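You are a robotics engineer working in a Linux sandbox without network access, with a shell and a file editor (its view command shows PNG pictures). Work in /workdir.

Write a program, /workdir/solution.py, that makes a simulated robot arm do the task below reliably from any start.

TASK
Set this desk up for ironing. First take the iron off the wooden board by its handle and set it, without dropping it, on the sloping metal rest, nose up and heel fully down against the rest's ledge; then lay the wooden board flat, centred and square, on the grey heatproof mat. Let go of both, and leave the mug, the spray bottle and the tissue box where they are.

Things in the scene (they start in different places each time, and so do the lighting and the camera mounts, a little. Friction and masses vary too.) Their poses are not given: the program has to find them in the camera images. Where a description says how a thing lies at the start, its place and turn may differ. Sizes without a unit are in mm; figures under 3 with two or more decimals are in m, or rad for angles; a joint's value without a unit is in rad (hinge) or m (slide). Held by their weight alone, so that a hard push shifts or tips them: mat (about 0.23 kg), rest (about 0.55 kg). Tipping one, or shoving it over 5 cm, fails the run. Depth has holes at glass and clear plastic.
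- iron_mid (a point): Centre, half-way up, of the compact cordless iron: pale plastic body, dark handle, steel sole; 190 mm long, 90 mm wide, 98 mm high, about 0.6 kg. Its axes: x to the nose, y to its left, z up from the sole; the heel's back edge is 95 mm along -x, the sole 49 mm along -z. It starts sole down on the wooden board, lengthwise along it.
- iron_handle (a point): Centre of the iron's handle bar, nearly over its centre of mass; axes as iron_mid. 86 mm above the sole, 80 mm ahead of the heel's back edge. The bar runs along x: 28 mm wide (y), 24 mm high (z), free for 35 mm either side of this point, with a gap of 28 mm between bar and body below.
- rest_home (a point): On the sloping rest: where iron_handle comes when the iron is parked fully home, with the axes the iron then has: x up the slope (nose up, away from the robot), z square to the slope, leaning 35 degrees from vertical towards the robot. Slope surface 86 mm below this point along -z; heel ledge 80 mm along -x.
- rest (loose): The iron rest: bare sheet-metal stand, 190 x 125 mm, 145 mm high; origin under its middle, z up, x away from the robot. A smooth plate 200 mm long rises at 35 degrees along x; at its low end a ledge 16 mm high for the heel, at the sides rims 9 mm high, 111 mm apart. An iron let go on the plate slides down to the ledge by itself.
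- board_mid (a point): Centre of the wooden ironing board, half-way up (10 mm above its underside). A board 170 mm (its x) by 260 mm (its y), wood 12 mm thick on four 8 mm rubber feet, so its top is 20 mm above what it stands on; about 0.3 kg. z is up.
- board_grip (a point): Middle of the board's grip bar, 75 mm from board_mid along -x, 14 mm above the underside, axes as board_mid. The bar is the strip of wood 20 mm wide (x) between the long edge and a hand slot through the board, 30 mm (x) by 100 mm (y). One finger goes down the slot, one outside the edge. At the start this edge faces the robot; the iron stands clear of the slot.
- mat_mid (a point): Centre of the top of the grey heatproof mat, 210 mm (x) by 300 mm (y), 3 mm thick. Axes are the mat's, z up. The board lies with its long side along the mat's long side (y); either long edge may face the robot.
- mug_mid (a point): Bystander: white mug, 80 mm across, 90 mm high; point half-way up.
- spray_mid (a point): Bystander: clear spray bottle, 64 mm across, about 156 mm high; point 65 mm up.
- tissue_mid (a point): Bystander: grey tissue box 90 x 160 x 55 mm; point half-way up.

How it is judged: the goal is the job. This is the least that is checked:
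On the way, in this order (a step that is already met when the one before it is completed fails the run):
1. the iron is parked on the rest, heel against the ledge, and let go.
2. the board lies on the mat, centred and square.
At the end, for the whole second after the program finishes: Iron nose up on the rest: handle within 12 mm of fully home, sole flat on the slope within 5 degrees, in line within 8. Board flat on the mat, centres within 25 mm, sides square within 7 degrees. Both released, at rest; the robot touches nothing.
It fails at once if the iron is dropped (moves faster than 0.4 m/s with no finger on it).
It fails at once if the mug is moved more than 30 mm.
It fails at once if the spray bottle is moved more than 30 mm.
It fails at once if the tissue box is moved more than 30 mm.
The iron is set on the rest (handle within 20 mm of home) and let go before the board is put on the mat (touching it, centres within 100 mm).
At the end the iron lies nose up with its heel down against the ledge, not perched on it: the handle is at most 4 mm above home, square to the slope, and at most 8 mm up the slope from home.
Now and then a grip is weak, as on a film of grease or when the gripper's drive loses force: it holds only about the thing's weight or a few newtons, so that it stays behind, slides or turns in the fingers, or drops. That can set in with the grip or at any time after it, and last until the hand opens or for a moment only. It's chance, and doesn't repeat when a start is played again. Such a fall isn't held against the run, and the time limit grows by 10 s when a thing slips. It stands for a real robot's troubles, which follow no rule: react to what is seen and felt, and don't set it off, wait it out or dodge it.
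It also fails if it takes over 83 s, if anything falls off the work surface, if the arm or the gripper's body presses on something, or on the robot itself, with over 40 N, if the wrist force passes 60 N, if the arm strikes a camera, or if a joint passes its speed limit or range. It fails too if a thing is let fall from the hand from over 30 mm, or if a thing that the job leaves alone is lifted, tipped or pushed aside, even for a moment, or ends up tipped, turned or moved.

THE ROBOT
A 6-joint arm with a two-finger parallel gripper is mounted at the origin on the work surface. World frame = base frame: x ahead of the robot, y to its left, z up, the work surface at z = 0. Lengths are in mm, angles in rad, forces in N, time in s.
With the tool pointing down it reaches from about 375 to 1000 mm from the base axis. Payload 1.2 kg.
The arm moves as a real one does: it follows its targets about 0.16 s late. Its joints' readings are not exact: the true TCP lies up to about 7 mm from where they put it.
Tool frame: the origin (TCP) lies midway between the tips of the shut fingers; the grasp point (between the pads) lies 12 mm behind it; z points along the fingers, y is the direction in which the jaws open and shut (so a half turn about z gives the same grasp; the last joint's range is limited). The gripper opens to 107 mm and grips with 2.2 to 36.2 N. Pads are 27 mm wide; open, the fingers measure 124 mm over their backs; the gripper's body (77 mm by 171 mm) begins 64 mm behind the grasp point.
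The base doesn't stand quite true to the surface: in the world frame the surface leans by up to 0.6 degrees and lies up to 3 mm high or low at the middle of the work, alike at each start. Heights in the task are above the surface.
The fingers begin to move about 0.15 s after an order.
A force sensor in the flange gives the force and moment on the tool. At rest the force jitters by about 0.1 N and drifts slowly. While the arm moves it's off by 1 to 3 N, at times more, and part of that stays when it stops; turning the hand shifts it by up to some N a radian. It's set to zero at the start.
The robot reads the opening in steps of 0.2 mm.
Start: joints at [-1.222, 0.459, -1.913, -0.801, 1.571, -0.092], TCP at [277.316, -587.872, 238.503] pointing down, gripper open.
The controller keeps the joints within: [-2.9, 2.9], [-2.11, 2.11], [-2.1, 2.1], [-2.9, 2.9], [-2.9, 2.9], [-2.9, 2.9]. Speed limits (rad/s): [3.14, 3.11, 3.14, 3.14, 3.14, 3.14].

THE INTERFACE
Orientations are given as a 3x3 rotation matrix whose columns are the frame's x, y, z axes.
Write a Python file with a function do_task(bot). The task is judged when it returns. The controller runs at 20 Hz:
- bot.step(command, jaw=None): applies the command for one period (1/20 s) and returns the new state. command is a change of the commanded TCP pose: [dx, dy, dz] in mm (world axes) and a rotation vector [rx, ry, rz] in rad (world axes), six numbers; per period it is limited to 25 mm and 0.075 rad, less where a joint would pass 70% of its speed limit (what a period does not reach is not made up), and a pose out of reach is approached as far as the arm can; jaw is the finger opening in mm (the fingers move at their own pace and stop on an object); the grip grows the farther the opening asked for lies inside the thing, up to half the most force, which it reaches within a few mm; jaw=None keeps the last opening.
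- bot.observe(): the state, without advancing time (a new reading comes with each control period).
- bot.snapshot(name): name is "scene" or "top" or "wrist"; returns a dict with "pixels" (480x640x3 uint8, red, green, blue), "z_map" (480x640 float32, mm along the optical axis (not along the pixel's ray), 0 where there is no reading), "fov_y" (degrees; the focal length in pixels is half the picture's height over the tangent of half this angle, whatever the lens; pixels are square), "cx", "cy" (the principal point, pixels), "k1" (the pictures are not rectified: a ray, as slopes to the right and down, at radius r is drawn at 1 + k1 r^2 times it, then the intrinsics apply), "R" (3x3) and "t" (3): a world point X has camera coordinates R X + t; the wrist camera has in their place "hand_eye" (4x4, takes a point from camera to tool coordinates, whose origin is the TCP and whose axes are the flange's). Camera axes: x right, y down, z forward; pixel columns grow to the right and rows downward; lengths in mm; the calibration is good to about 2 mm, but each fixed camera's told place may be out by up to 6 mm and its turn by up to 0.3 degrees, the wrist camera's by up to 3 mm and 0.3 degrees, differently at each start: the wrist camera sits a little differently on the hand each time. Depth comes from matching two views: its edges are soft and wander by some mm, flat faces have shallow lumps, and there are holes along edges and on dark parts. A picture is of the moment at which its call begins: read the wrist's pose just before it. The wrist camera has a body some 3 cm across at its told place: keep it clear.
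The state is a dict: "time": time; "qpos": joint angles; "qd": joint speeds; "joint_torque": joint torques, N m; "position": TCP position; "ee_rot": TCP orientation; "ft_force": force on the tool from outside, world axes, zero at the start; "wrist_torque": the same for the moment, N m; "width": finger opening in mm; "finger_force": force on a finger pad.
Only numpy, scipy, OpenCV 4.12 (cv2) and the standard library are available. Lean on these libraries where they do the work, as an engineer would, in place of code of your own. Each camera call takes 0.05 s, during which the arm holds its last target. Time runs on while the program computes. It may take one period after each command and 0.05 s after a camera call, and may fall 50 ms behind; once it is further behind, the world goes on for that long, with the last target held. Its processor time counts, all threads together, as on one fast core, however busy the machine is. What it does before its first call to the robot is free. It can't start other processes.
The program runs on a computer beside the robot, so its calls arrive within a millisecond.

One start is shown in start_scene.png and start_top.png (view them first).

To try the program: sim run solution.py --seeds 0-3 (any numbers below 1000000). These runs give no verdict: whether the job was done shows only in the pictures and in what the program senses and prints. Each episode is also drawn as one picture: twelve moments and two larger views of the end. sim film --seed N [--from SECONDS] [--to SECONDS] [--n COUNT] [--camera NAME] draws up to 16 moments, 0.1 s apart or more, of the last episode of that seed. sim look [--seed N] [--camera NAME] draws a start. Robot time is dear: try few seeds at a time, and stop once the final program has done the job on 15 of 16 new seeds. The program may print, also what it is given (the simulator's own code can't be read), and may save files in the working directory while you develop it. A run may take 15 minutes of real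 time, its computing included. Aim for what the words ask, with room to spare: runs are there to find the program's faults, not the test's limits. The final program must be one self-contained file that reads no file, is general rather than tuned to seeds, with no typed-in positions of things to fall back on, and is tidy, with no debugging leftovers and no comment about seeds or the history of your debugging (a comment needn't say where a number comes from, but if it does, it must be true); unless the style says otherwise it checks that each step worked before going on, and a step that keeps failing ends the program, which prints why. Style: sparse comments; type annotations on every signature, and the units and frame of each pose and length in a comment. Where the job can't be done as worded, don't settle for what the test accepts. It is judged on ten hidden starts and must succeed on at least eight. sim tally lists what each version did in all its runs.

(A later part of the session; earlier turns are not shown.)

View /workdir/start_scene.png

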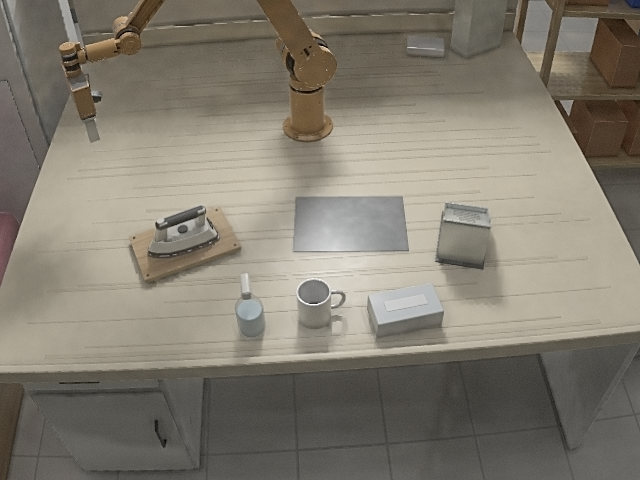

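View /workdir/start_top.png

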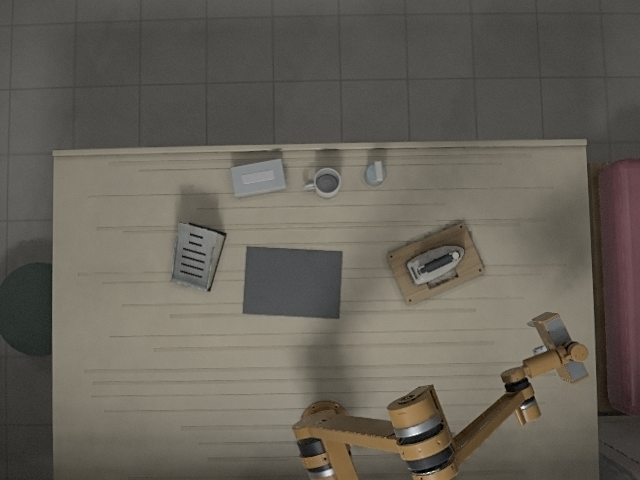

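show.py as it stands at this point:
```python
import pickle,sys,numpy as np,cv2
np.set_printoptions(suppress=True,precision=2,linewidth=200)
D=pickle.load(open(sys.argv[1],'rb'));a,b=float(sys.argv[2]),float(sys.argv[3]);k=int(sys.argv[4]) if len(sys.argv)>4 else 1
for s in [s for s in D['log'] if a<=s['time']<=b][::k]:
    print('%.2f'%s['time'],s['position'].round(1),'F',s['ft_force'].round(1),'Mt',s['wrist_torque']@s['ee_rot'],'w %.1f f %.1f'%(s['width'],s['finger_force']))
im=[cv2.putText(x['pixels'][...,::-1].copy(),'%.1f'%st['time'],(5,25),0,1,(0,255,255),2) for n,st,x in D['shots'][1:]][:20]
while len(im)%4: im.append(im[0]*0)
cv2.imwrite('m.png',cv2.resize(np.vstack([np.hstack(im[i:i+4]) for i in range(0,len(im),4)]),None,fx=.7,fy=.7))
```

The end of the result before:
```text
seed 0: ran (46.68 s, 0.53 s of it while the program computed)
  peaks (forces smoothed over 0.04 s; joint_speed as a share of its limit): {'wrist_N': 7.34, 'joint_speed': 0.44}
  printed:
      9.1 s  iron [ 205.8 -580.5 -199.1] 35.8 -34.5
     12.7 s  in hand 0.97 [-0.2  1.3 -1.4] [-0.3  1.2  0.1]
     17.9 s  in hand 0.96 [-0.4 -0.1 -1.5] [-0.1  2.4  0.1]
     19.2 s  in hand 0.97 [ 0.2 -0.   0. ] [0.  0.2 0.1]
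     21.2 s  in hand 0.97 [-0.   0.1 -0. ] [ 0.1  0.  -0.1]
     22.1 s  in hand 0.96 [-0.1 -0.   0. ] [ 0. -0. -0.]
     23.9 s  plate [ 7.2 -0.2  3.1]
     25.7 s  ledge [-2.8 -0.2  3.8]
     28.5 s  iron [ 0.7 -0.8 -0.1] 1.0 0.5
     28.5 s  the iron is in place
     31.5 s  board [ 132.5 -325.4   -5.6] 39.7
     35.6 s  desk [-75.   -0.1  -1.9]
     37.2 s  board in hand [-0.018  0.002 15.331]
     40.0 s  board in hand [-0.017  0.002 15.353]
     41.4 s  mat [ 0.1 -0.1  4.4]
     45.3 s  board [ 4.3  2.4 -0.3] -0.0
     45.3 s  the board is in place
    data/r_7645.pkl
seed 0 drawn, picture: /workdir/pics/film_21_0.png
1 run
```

```bash
cd /workdir; python3 show.py data/r_7645.pkl 11.5 18 3; python3 show.py data/r_7645.pkl 22.9 26.5 2;python3 show.py data/r_7645.pkl 34.5 42.5 2
```

View /workdir/m.png

View /workdir/pics/film_21_0.png

```text
11.50 [ 594.1 -219.5   85.3] F [ -0.8 -11.5  -0.1] Mt [ 0.28 -0.26 -0.09] w 62.1 f 0.0
11.65 [ 594.1 -219.5   85.3] F [ -0.7 -11.4   0.3] Mt [ 0.27 -0.24 -0.1 ] w 49.0 f 0.0
11.80 [ 593.8 -219.8   85.4] F [ -1.7 -12.5   0.8] Mt [ 0.47 -0.23 -0.07] w 28.0 f 18.0
11.95 [ 593.8 -219.8   85.4] F [ -2.2 -13.2   1.3] Mt [ 0.58 -0.26 -0.06] w 28.0 f 18.0
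12.10 [ 593.8 -219.6   85.4] F [ -1.7 -12.7  -1.8] Mt [ 0.37 -0.21 -0.17] w 28.0 f 18.1
12.25 [ 593.6 -219.1   88.6] F [ -0.4 -10.7  -7. ] Mt [ 0.2  -0.21 -0.09] w 27.8 f 18.1
12.40 [ 593.8 -219.2   95.6] F [ -1.3 -11.4  -7.2] Mt [ 0.24 -0.23 -0.1 ] w 27.8 f 18.1
12.55 [ 594.2 -219.4   98.8] F [ -0.1 -11.5  -6.6] Mt [ 0.23 -0.26 -0.1 ] w 27.8 f 18.1
12.70 [ 594.1 -219.3   98.9] F [  0.  -11.5  -7.1] Mt [ 0.23 -0.26 -0.1 ] w 27.8 f 18.1
12.90 [ 594.2 -219.    99. ] F [  0.  -11.7  -6.9] Mt [ 0.23 -0.29 -0.1 ] w 27.8 f 18.1
13.05 [ 591.1 -215.1   99.4] F [  0.2 -13.2  -6.7] Mt [ 0.32 -0.35 -0.1 ] w 27.8 f 18.1
13.20 [ 583.1 -200.5  101.2] F [ -0.  -12.8  -6.2] Mt [ 0.35 -0.35 -0.1 ] w 27.8 f 18.1
13.35 [ 570.5 -176.2  102.7] F [  1.2 -12.2  -6.1] Mt [ 0.31 -0.22 -0.11] w 27.8 f 18.1
13.50 [ 556.6 -149.7  103.1] F [ -0.3 -11.4  -6.9] Mt [ 0.32 -0.2  -0.1 ] w 27.8 f 18.1
13.65 [ 542.5 -123.   103.3] F [ -0.6 -11.8  -7.3] Mt [ 0.32 -0.19 -0.09] w 27.8 f 18.1
13.80 [528.4 -96.5 103.5] F [ -0.5 -13.4  -5.6] Mt [ 0.32 -0.2  -0.1 ] w 27.8 f 18.1
13.95 [514.2 -70.  103.8] F [ -1.2 -12.   -5.9] Mt [ 0.32 -0.17 -0.1 ] w 27.8 f 18.1
14.10 [500.1 -43.5 104. ] F [  0.  -11.2  -5. ] Mt [ 0.32 -0.18 -0.1 ] w 27.8 f 18.1
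14.25 [486.  -17.  104.2] F [  1.1 -12.   -6.9] Mt [ 0.31 -0.19 -0.1 ] w 27.8 f 18.1
14.40 [471.8   9.5 104.4] F [  1.5 -13.2  -7. ] Mt [ 0.34 -0.19 -0.1 ] w 27.8 f 18.1
14.55 [457.7  36.  104.6] F [  1.4 -11.7  -6.9] Mt [ 0.34 -0.17 -0.1 ] w 27.8 f 18.1
14.70 [443.6  62.4 104.8] F [  1.  -11.8  -7.1] Mt [ 0.33 -0.17 -0.09] w 27.8 f 18.1
14.85 [429.5  88.9 105. ] F [  0.4 -11.7  -7.5] Mt [ 0.32 -0.18 -0.09] w 27.8 f 18.1
15.00 [415.3 115.4 105.2] F [  0.6 -12.2  -7.4] Mt [ 0.33 -0.16 -0.09] w 27.8 f 18.1
15.15 [401.2 141.8 105.4] F [  0.1 -10.7  -6.9] Mt [ 0.34 -0.16 -0.09] w 27.8 f 18.1
15.30 [387.1 168.3 105.6] F [  0.8 -11.7  -7.2] Mt [ 0.34 -0.16 -0.08] w 27.8 f 18.1
15.45 [372.9 194.7 105.8] F [  2.3 -10.5  -5.8] Mt [ 0.33 -0.15 -0.08] w 27.8 f 18.1
15.60 [358.5 221.1 106.1] F [  2.2 -12.4  -6.3] Mt [ 0.34 -0.13 -0.09] w 27.8 f 18.1
15.75 [344.6 247.6 106.8] F [  3.  -11.9  -6.9] Mt [ 0.33 -0.15 -0.09] w 27.8 f 18.1
15.90 [330.4 274.  107. ] F [  2.5 -11.2  -7.2] Mt [ 0.34 -0.14 -0.09] w 27.8 f 18.1
16.05 [316.3 300.4 107.2] F [  1.9 -12.1  -6.6] Mt [ 0.34 -0.13 -0.09] w 27.8 f 18.1
16.20 [302.1 326.9 107.4] F [  1.8 -11.9  -7.6] Mt [ 0.35 -0.12 -0.08] w 27.8 f 18.1
16.35 [287.9 353.3 107.6] F [  2.2 -12.   -6.8] Mt [ 0.35 -0.13 -0.09] w 27.8 f 18.1
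16.50 [273.7 379.8 107.8] F [  2.4 -10.9  -6.4] Mt [ 0.33 -0.13 -0.09] w 27.8 f 18.1
16.65 [259.6 406.2 108. ] F [  2.5 -11.3  -6.4] Mt [ 0.33 -0.14 -0.09] w 27.8 f 18.1
16.80 [245.5 432.6 108.2] F [  2.7 -10.3  -6.3] Mt [ 0.32 -0.08 -0.08] w 27.8 f 18.1
16.95 [237.9 454.8 108.3] F [  1.3 -11.1  -6.9] Mt [ 0.31  0.03 -0.07] w 28.0 f 18.1
17.10 [246.9 467.4 108.4] F [ 1.6 -9.8 -6.2] Mt [ 0.3   0.07 -0.07] w 28.0 f 18.1
17.25 [272.5 470.5 108.4] F [  1.3 -10.5  -6.3] Mt [ 0.32 -0.07 -0.07] w 28.0 f 18.1
17.40 [300.5 470.1 108.2] F [  1.8 -10.4  -7. ] Mt [ 0.3  -0.21 -0.07] w 28.0 f 18.1
17.55 [318.3 469.1 107.6] F [ 3.  -9.8 -7.7] Mt [ 0.29 -0.24 -0.07] w 28.0 f 18.1
17.70 [323.7 468.7 107.1] F [  1.9 -10.4  -6.8] Mt [ 0.32 -0.14 -0.08] w 28.0 f 18.1
17.85 [324.  469.  107.4] F [ 1.7 -9.9 -7.1] Mt [ 0.31 -0.1  -0.07] w 28.0 f 18.1
22.90 [502.  414.5 150.7] F [  1.7 -10.4  -3.4] Mt [ 0.32  1.24 -0.08] w 28.0 f 18.1
23.00 [502.1 414.4 150.5] F [  1.5 -10.5  -3.1] Mt [ 0.33  1.22 -0.08] w 28.0 f 18.1
23.10 [502.5 414.2 149.9] F [  1.5 -10.1  -3.1] Mt [ 0.33  1.22 -0.08] w 28.0 f 18.1
23.20 [502.9 413.9 148.9] F [ 0.9 -9.9 -3.3] Mt [ 0.32  1.26 -0.08] w 28.0 f 18.1
23.30 [503.4 413.7 147.9] F [  1.5 -10.   -3.1] Mt [ 0.32  1.24 -0.08] w 28.0 f 18.1
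23.40 [504.  413.5 147.1] F [  1.6 -10.2  -3.1] Mt [ 0.31  1.24 -0.08] w 28.0 f 18.1
23.50 [504.6 413.5 146.4] F [ 1.6 -9.8 -3.4] Mt [ 0.31  1.24 -0.07] w 28.0 f 18.1
23.60 [505.2 413.4 145.6] F [  1.9 -10.3  -3.3] Mt [ 0.33  1.24 -0.07] w 28.0 f 18.1
23.70 [505.8 413.2 144.9] F [  1.1 -10.5  -2.7] Mt [ 0.33  1.23 -0.07] w 28.0 f 18.1
23.80 [506.3 413.1 144.2] F [ 0.2 -9.3  0.5] Mt [ 0.4   1.09 -0.11] w 28.0 f 18.1
23.90 [506.6 413.  144.1] F [-0.2 -9.7  0.4] Mt [ 0.52  1.11 -0.12] w 28.0 f 18.1
24.00 [506.6 413.  144.1] F [ -0.5 -10.    0.2] Mt [ 0.51  1.11 -0.12] w 28.0 f 18.1
24.10 [506.5 413.  144.1] F [  0.1 -10.2  -0.5] Mt [ 0.5   1.11 -0.11] w 28.0 f 18.1
24.20 [506.5 413.  144.1] F [  0.7 -10.3  -1.2] Mt [ 0.46  1.13 -0.11] w 28.0 f 18.1
24.30 [506.4 413.  144.1] F [  1.6 -10.6  -3.1] Mt [ 0.35  1.2  -0.08] w 28.0 f 18.1
24.40 [506.3 413.  144.1] F [  1.6 -10.6  -3.6] Mt [ 0.33  1.24 -0.08] w 28.0 f 18.1
24.50 [506.3 412.9 144.3] F [  1.4 -10.7  -3.5] Mt [ 0.32  1.24 -0.07] w 28.0 f 18.1
24.60 [506.2 412.9 144.5] F [  1.7 -10.1  -3.3] Mt [ 0.32  1.23 -0.07] w 28.0 f 18.1
24.70 [506.1 413.  144.7] F [  1.3 -10.1  -3.7] Mt [ 0.32  1.23 -0.07] w 28.0 f 18.1
24.80 [505.5 413.1 144.5] F [ 1.5 -9.6 -3.3] Mt [ 0.32  1.24 -0.07] w 28.0 f 18.1
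24.90 [504.7 413.3 144.2] F [  1.6 -10.3  -3.5] Mt [ 0.33  1.24 -0.08] w 28.0 f 18.1
25.00 [503.9 413.7 143.8] F [  1.6 -10.5  -3.6] Mt [ 0.31  1.22 -0.09] w 28.0 f 18.1
25.10 [503.2 414.  143.4] F [  1.6 -10.5  -3.7] Mt [ 0.31  1.23 -0.07] w 28.0 f 18.1
25.20 [502.5 414.3 143. ] F [  2.  -10.4  -3.4] Mt [ 0.32  1.23 -0.07] w 28.0 f 18.1
25.30 [501.7 414.5 142.3] F [  1.9 -10.5  -3.3] Mt [ 0.32  1.23 -0.08] w 28.0 f 18.1
25.40 [500.9 414.7 141.4] F [  2.1 -10.6  -3.3] Mt [ 0.33  1.22 -0.08] w 28.0 f 18.1
25.50 [500.1 414.9 140.7] F [  2.  -10.1  -3.3] Mt [ 0.32  1.23 -0.08] w 28.0 f 18.1
25.60 [499.3 415.1 140. ] F [  2.1 -10.9  -3.4] Mt [ 0.32  1.22 -0.09] w 28.0 f 18.1
25.70 [498.6 415.3 139.5] F [  1.7 -10.7  -2.8] Mt [ 0.32  1.23 -0.08] w 28.0 f 18.1
25.80 [498.2 415.5 139.2] F [  1.5 -10.5  -3.1] Mt [ 0.31  1.22 -0.07] w 28.0 f 18.1
25.90 [498.6 415.  139.7] F [  2.  -10.1   3. ] Mt [ 0.3   0.23 -0.07] w 32.5 f 0.0
26.00 [498.5 415.  139.8] F [  2.  -10.4   3.4] Mt [ 0.32  0.23 -0.09] w 50.7 f 0.0
26.10 [498.4 415.2 139.6] F [  1.9 -10.5   3.9] Mt [ 0.31  0.23 -0.08] w 60.6 f 0.0
26.20 [498.4 415.3 139.5] F [  1.6 -10.7   3.2] Mt [ 0.32  0.23 -0.07] w 61.8 f 0.0
26.30 [498.3 415.4 139.5] F [  2.  -10.4   2.9] Mt [ 0.32  0.22 -0.08] w 62.1 f 0.0
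26.40 [498.3 415.5 139.5] F [  1.9 -10.7   3.3] Mt [ 0.32  0.23 -0.07] w 62.1 f 0.0
26.50 [496.7 415.9 140.8] F [  1.9 -10.3   3.1] Mt [ 0.32  0.24 -0.08] w 62.1 f 0.0
34.51 [ 560.4 -277.3    5.4] F [ -1.4 -11.9   0.6] Mt [ 0.27 -0.28 -0.1 ] w 40.0 f 0.0
34.61 [ 560.4 -277.4    4.8] F [ -1.7 -11.8   0.5] Mt [ 0.26 -0.28 -0.1 ] w 40.0 f 0.0
34.71 [ 560.4 -277.3    3.8] F [ -1.5 -11.7   0.7] Mt [ 0.27 -0.27 -0.1 ] w 40.0 f 0.0
34.81 [ 560.3 -277.3    2.6] F [ -1.  -11.6   0.4] Mt [ 0.28 -0.28 -0.1 ] w 40.0 f 0.0
34.91 [ 560.3 -277.3    1.6] F [ -1.5 -11.6   0.4] Mt [ 0.27 -0.28 -0.1 ] w 40.0 f 0.0
35.01 [ 560.3 -277.3    0.6] F [ -1.2 -11.7  -0.2] Mt [ 0.26 -0.28 -0.1 ] w 40.0 f 0.0
35.11 [ 560.3 -277.3   -0.4] F [ -0.8 -11.7  -0.1] Mt [ 0.26 -0.29 -0.1 ] w 40.0 f 0.0
35.21 [ 560.3 -277.3   -1.4] F [ -1.6 -11.5   0.3] Mt [ 0.27 -0.28 -0.11] w 40.0 f 0.0
35.31 [ 560.3 -277.3   -2.4] F [ -2.3 -11.6   0.9] Mt [ 0.28 -0.27 -0.1 ] w 40.0 f 0.0
35.41 [ 560.3 -277.3   -3.4] F [ -1.6 -11.8   0.3] Mt [ 0.27 -0.3  -0.1 ] w 40.0 f 0.0
35.51 [ 560.3 -277.3   -3.9] F [ -1.9 -11.2   4.7] Mt [ 0.4  -0.08 -0.08] w 40.0 f 2.2
35.61 [ 560.3 -277.3   -3.9] F [ -2.3 -11.2   5.6] Mt [ 0.44 -0.02 -0.08] w 40.0 f 2.8
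35.71 [ 560.3 -277.3   -3.8] F [ -2.1 -11.6   2.9] Mt [ 0.36 -0.1  -0.09] w 40.0 f 1.4
35.81 [ 560.3 -277.3   -3.8] F [ -1.2 -11.3   1.7] Mt [ 0.26 -0.2  -0.09] w 40.0 f 0.7
35.91 [ 560.2 -277.3   -3.8] F [ -1.6 -12.2  -0.1] Mt [ 0.28 -0.28 -0.1 ] w 40.0 f 0.0
36.01 [ 560.2 -277.4   -3.1] F [ -1.5 -11.7   0.6] Mt [ 0.28 -0.29 -0.1 ] w 40.0 f 0.0
36.11 [ 560.3 -277.5   -2.4] F [ -1.5 -11.7   0.3] Mt [ 0.27 -0.28 -0.1 ] w 35.5 f 0.0
36.21 [ 560.3 -277.6   -2.1] F [ -1.3 -13.   -1.8] Mt [ 0.35 -0.41 -0.12] w 19.9 f 18.1
36.31 [ 560.3 -277.6   -2.1] F [ -1.2 -11.6  -1.5] Mt [ 0.28 -0.26 -0.12] w 19.9 f 18.1
36.41 [ 560.3 -277.6   -2. ] F [ -1.9 -11.   -2.1] Mt [ 0.32 -0.18 -0.16] w 19.9 f 18.1
36.51 [ 560.4 -277.5   -1. ] F [ -0.7 -11.7  -2.3] Mt [ 0.23 -0.29 -0.16] w 19.9 f 18.1
36.61 [ 560.3 -277.5    2.4] F [ -1.3 -11.   -3.7] Mt [ 0.37 -0.23 -0.14] w 19.9 f 18.1
36.71 [ 560.1 -277.6    7.6] F [ -1.8 -11.9  -4. ] Mt [ 0.52 -0.29 -0.11] w 19.9 f 18.1
36.81 [ 560.3 -277.7   13.2] F [ -1.4 -12.1  -3.2] Mt [ 0.51 -0.29 -0.1 ] w 19.9 f 18.1
36.91 [ 560.5 -277.8   17. ] F [ -0.7 -11.7  -3.7] Mt [ 0.49 -0.3  -0.11] w 19.9 f 18.1
37.01 [ 560.5 -277.7   18.2] F [ -1.1 -11.6  -3.7] Mt [ 0.51 -0.29 -0.11] w 19.9 f 18.1
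37.11 [ 560.3 -277.6   18.3] F [ -1.5 -12.   -3.8] Mt [ 0.51 -0.29 -0.1 ] w 19.9 f 18.1
37.26 [ 560.3 -277.6   18.3] F [ -1.2 -11.7  -3.2] Mt [ 0.52 -0.29 -0.1 ] w 19.9 f 18.1
37.36 [ 559.2 -277.    17.9] F [ -0.3 -11.7  -3. ] Mt [ 0.47 -0.32 -0.11] w 19.9 f 18.1
37.46 [ 554.3 -276.8   17. ] F [ -0.6 -12.4  -3.4] Mt [ 0.46 -0.34 -0.1 ] w 19.9 f 18.1
37.56 [ 544.8 -276.3   17.1] F [ -0.7 -12.5  -3.8] Mt [ 0.51 -0.35 -0.09] w 19.9 f 18.1
37.66 [ 532.9 -271.9   17.4] F [ -1.9 -13.3  -2.8] Mt [ 0.57 -0.35 -0.1 ] w 19.9 f 18.1
37.76 [ 521.9 -262.5   18.1] F [ -2.2 -13.2  -3.3] Mt [ 0.6  -0.35 -0.11] w 19.9 f 18.1
37.86 [ 514.6 -247.5   18.7] F [ -3.  -12.8  -2.5] Mt [ 0.57 -0.34 -0.11] w 19.9 f 18.1
37.96 [ 509.8 -228.8   18.9] F [ -0.9 -12.7  -2.5] Mt [ 0.52 -0.33 -0.11] w 19.9 f 18.1
38.06 [ 505.6 -209.1   19. ] F [ -2.3 -11.5  -3.6] Mt [ 0.51 -0.32 -0.1 ] w 19.9 f 18.1
38.16 [ 501.5 -189.4   19.1] F [ -3.7 -11.7  -2.7] Mt [ 0.51 -0.32 -0.11] w 19.9 f 18.1
38.26 [ 497.6 -169.8   19.2] F [ -3.5 -11.3  -3.2] Mt [ 0.49 -0.33 -0.11] w 19.9 f 18.1
38.36 [ 493.8 -150.1   19.4] F [ -3.2 -12.6  -2.8] Mt [ 0.48 -0.33 -0.11] w 19.9 f 18.1
38.46 [ 490.  -130.4   19.5] F [ -2.7 -11.9  -2.3] Mt [ 0.48 -0.34 -0.11] w 19.9 f 18.1
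38.56 [ 486.3 -110.8   19.7] F [ -3.8 -11.7  -2.6] Mt [ 0.47 -0.35 -0.12] w 19.9 f 18.1
38.66 [482.7 -91.1  19.9] F [ -3.9 -11.8  -3.3] Mt [ 0.47 -0.34 -0.11] w 19.9 f 18.1
38.76 [479.2 -71.4  20. ] F [ -2.6 -11.8  -2.8] Mt [ 0.47 -0.36 -0.12] w 19.9 f 18.1
38.86 [475.8 -51.7  20.1] F [ -4.2 -11.   -2.3] Mt [ 0.45 -0.35 -0.11] w 19.9 f 18.1
38.96 [472.5 -32.   20.3] F [ -3.3 -10.7  -2.8] Mt [ 0.46 -0.35 -0.11] w 19.9 f 18.1
39.06 [469.3 -12.3  20.4] F [ -4.3 -10.6  -3.4] Mt [ 0.44 -0.34 -0.11] w 19.9 f 18.1
39.16 [466.2   7.5  20.6] F [ -4.9 -11.   -3.4] Mt [ 0.44 -0.36 -0.12] w 19.9 f 18.1
39.26 [463.2  27.2  20.7] F [ -4.6 -11.   -4.3] Mt [ 0.41 -0.37 -0.12] w 19.9 f 18.1
39.36 [460.2  47.   20.8] F [ -5.1 -10.4  -2.7] Mt [ 0.41 -0.36 -0.11] w 19.9 f 18.1
39.46 [457.4  66.7  21. ] F [-6.2 -9.6 -2.5] Mt [ 0.42 -0.35 -0.12] w 19.9 f 18.1
39.56 [454.4  84.6  21. ] F [ -4.6 -10.2  -3.7] Mt [ 0.41 -0.31 -0.11] w 19.9 f 18.1
39.66 [452.2  98.1  21.1] F [-5.1 -9.7 -3. ] Mt [ 0.43 -0.3  -0.12] w 19.9 f 18.1
39.76 [451.  106.1  21.4] F [ -5.8 -10.7  -2.9] Mt [ 0.43 -0.3  -0.13] w 19.9 f 18.1
39.86 [450.9 108.9  21.5] F [-5.3 -9.9 -3.1] Mt [ 0.41 -0.33 -0.11] w 19.9 f 18.1
39.96 [451.1 109.1  21.4] F [ -5.5 -10.   -3.4] Mt [ 0.39 -0.36 -0.11] w 19.9 f 18.1
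40.11 [451.1 109.1  21. ] F [ -5.3 -10.3  -3.4] Mt [ 0.4  -0.36 -0.1 ] w 19.9 f 18.1
40.21 [450.9 109.3  20.7] F [ -5.  -10.4  -3.1] Mt [ 0.38 -0.36 -0.11] w 19.9 f 18.1
40.31 [451.  109.4  18.8] F [-5.3 -9.9 -3.3] Mt [ 0.4  -0.35 -0.11] w 19.9 f 18.1
40.41 [450.9 109.6  15.9] F [-5.7 -9.8 -2.8] Mt [ 0.41 -0.35 -0.12] w 19.9 f 18.1
40.51 [450.8 109.6  13. ] F [ -5.2 -10.6  -2.9] Mt [ 0.42 -0.36 -0.12] w 19.9 f 18.1
40.61 [450.7 109.6  11.1] F [-5.  -9.9 -3.4] Mt [ 0.4  -0.34 -0.1 ] w 19.9 f 18.1
40.71 [450.8 109.7  10.7] F [ -5.3 -10.   -2.5] Mt [ 0.4  -0.34 -0.11] w 19.9 f 18.1
40.81 [450.9 109.7  10.7] F [-5.  -9.9 -2.9] Mt [ 0.41 -0.34 -0.11] w 19.9 f 18.1
40.91 [450.9 109.7  10.7] F [-5.3 -9.8 -2.8] Mt [ 0.41 -0.34 -0.1 ] w 19.9 f 18.1
41.01 [450.9 109.7  10.7] F [-5.5 -9.7 -2.6] Mt [ 0.41 -0.34 -0.11] w 19.9 f 18.1
41.11 [451.1 109.7  10.4] F [ -5.2 -10.   -2.6] Mt [ 0.4  -0.34 -0.12] w 19.9 f 18.1
41.21 [451.1 109.7   9.5] F [ -5.3 -10.   -2.6] Mt [ 0.37 -0.36 -0.11] w 19.9 f 18.1
41.31 [451.  109.7   8.5] F [-5.3 -9.6 -1.1] Mt [ 0.26 -0.37 -0.13] w 19.9 f 18.1
41.41 [450.9 109.7   8. ] F [-5.8 -9.5  8. ] Mt [ 0.16 -0.37 -0.13] w 19.9 f 18.1
41.51 [450.9 109.7   8. ] F [-5.1 -9.4  6.9] Mt [ 0.04 -0.34 -0.12] w 19.9 f 18.1
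41.61 [451.2 109.7   7.9] F [-4.5 -9.9  0.4] Mt [ 0.12 -0.33 -0.11] w 24.4 f 0.0
41.71 [451.2 109.7   7.9] F [ -5.1 -10.3  -0.1] Mt [ 0.15 -0.34 -0.11] w 37.4 f 0.0
41.81 [451.2 109.8   7.9] F [-5.2 -9.9 -0.2] Mt [ 0.14 -0.34 -0.11] w 39.6 f 0.0
41.91 [451.1 109.8   7.9] F [ -5. -10.   0.] Mt [ 0.15 -0.34 -0.11] w 40.0 f 0.0
42.01 [451.1 109.8   7.9] F [ -5.  -10.1   0.2] Mt [ 0.14 -0.35 -0.11] w 40.0 f 0.0
42.11 [451.1 109.7   8. ] F [ -5.2 -10.2   0. ] Mt [ 0.14 -0.34 -0.11] w 40.0 f 0.0
42.21 [450.8 109.6  10.4] F [-4.1 -9.3 -0.6] Mt [ 0.15 -0.34 -0.11] w 40.0 f 0.0
42.31 [450.7 109.6  17.9] F [ -4.8 -10.6  -0.6] Mt [ 0.15 -0.36 -0.11] w 40.0 f 0.0
42.41 [451.  109.5  31.2] F [ -5.3 -10.2  -1. ] Mt [ 0.14 -0.35 -0.11] w 40.0 f 0.0
```

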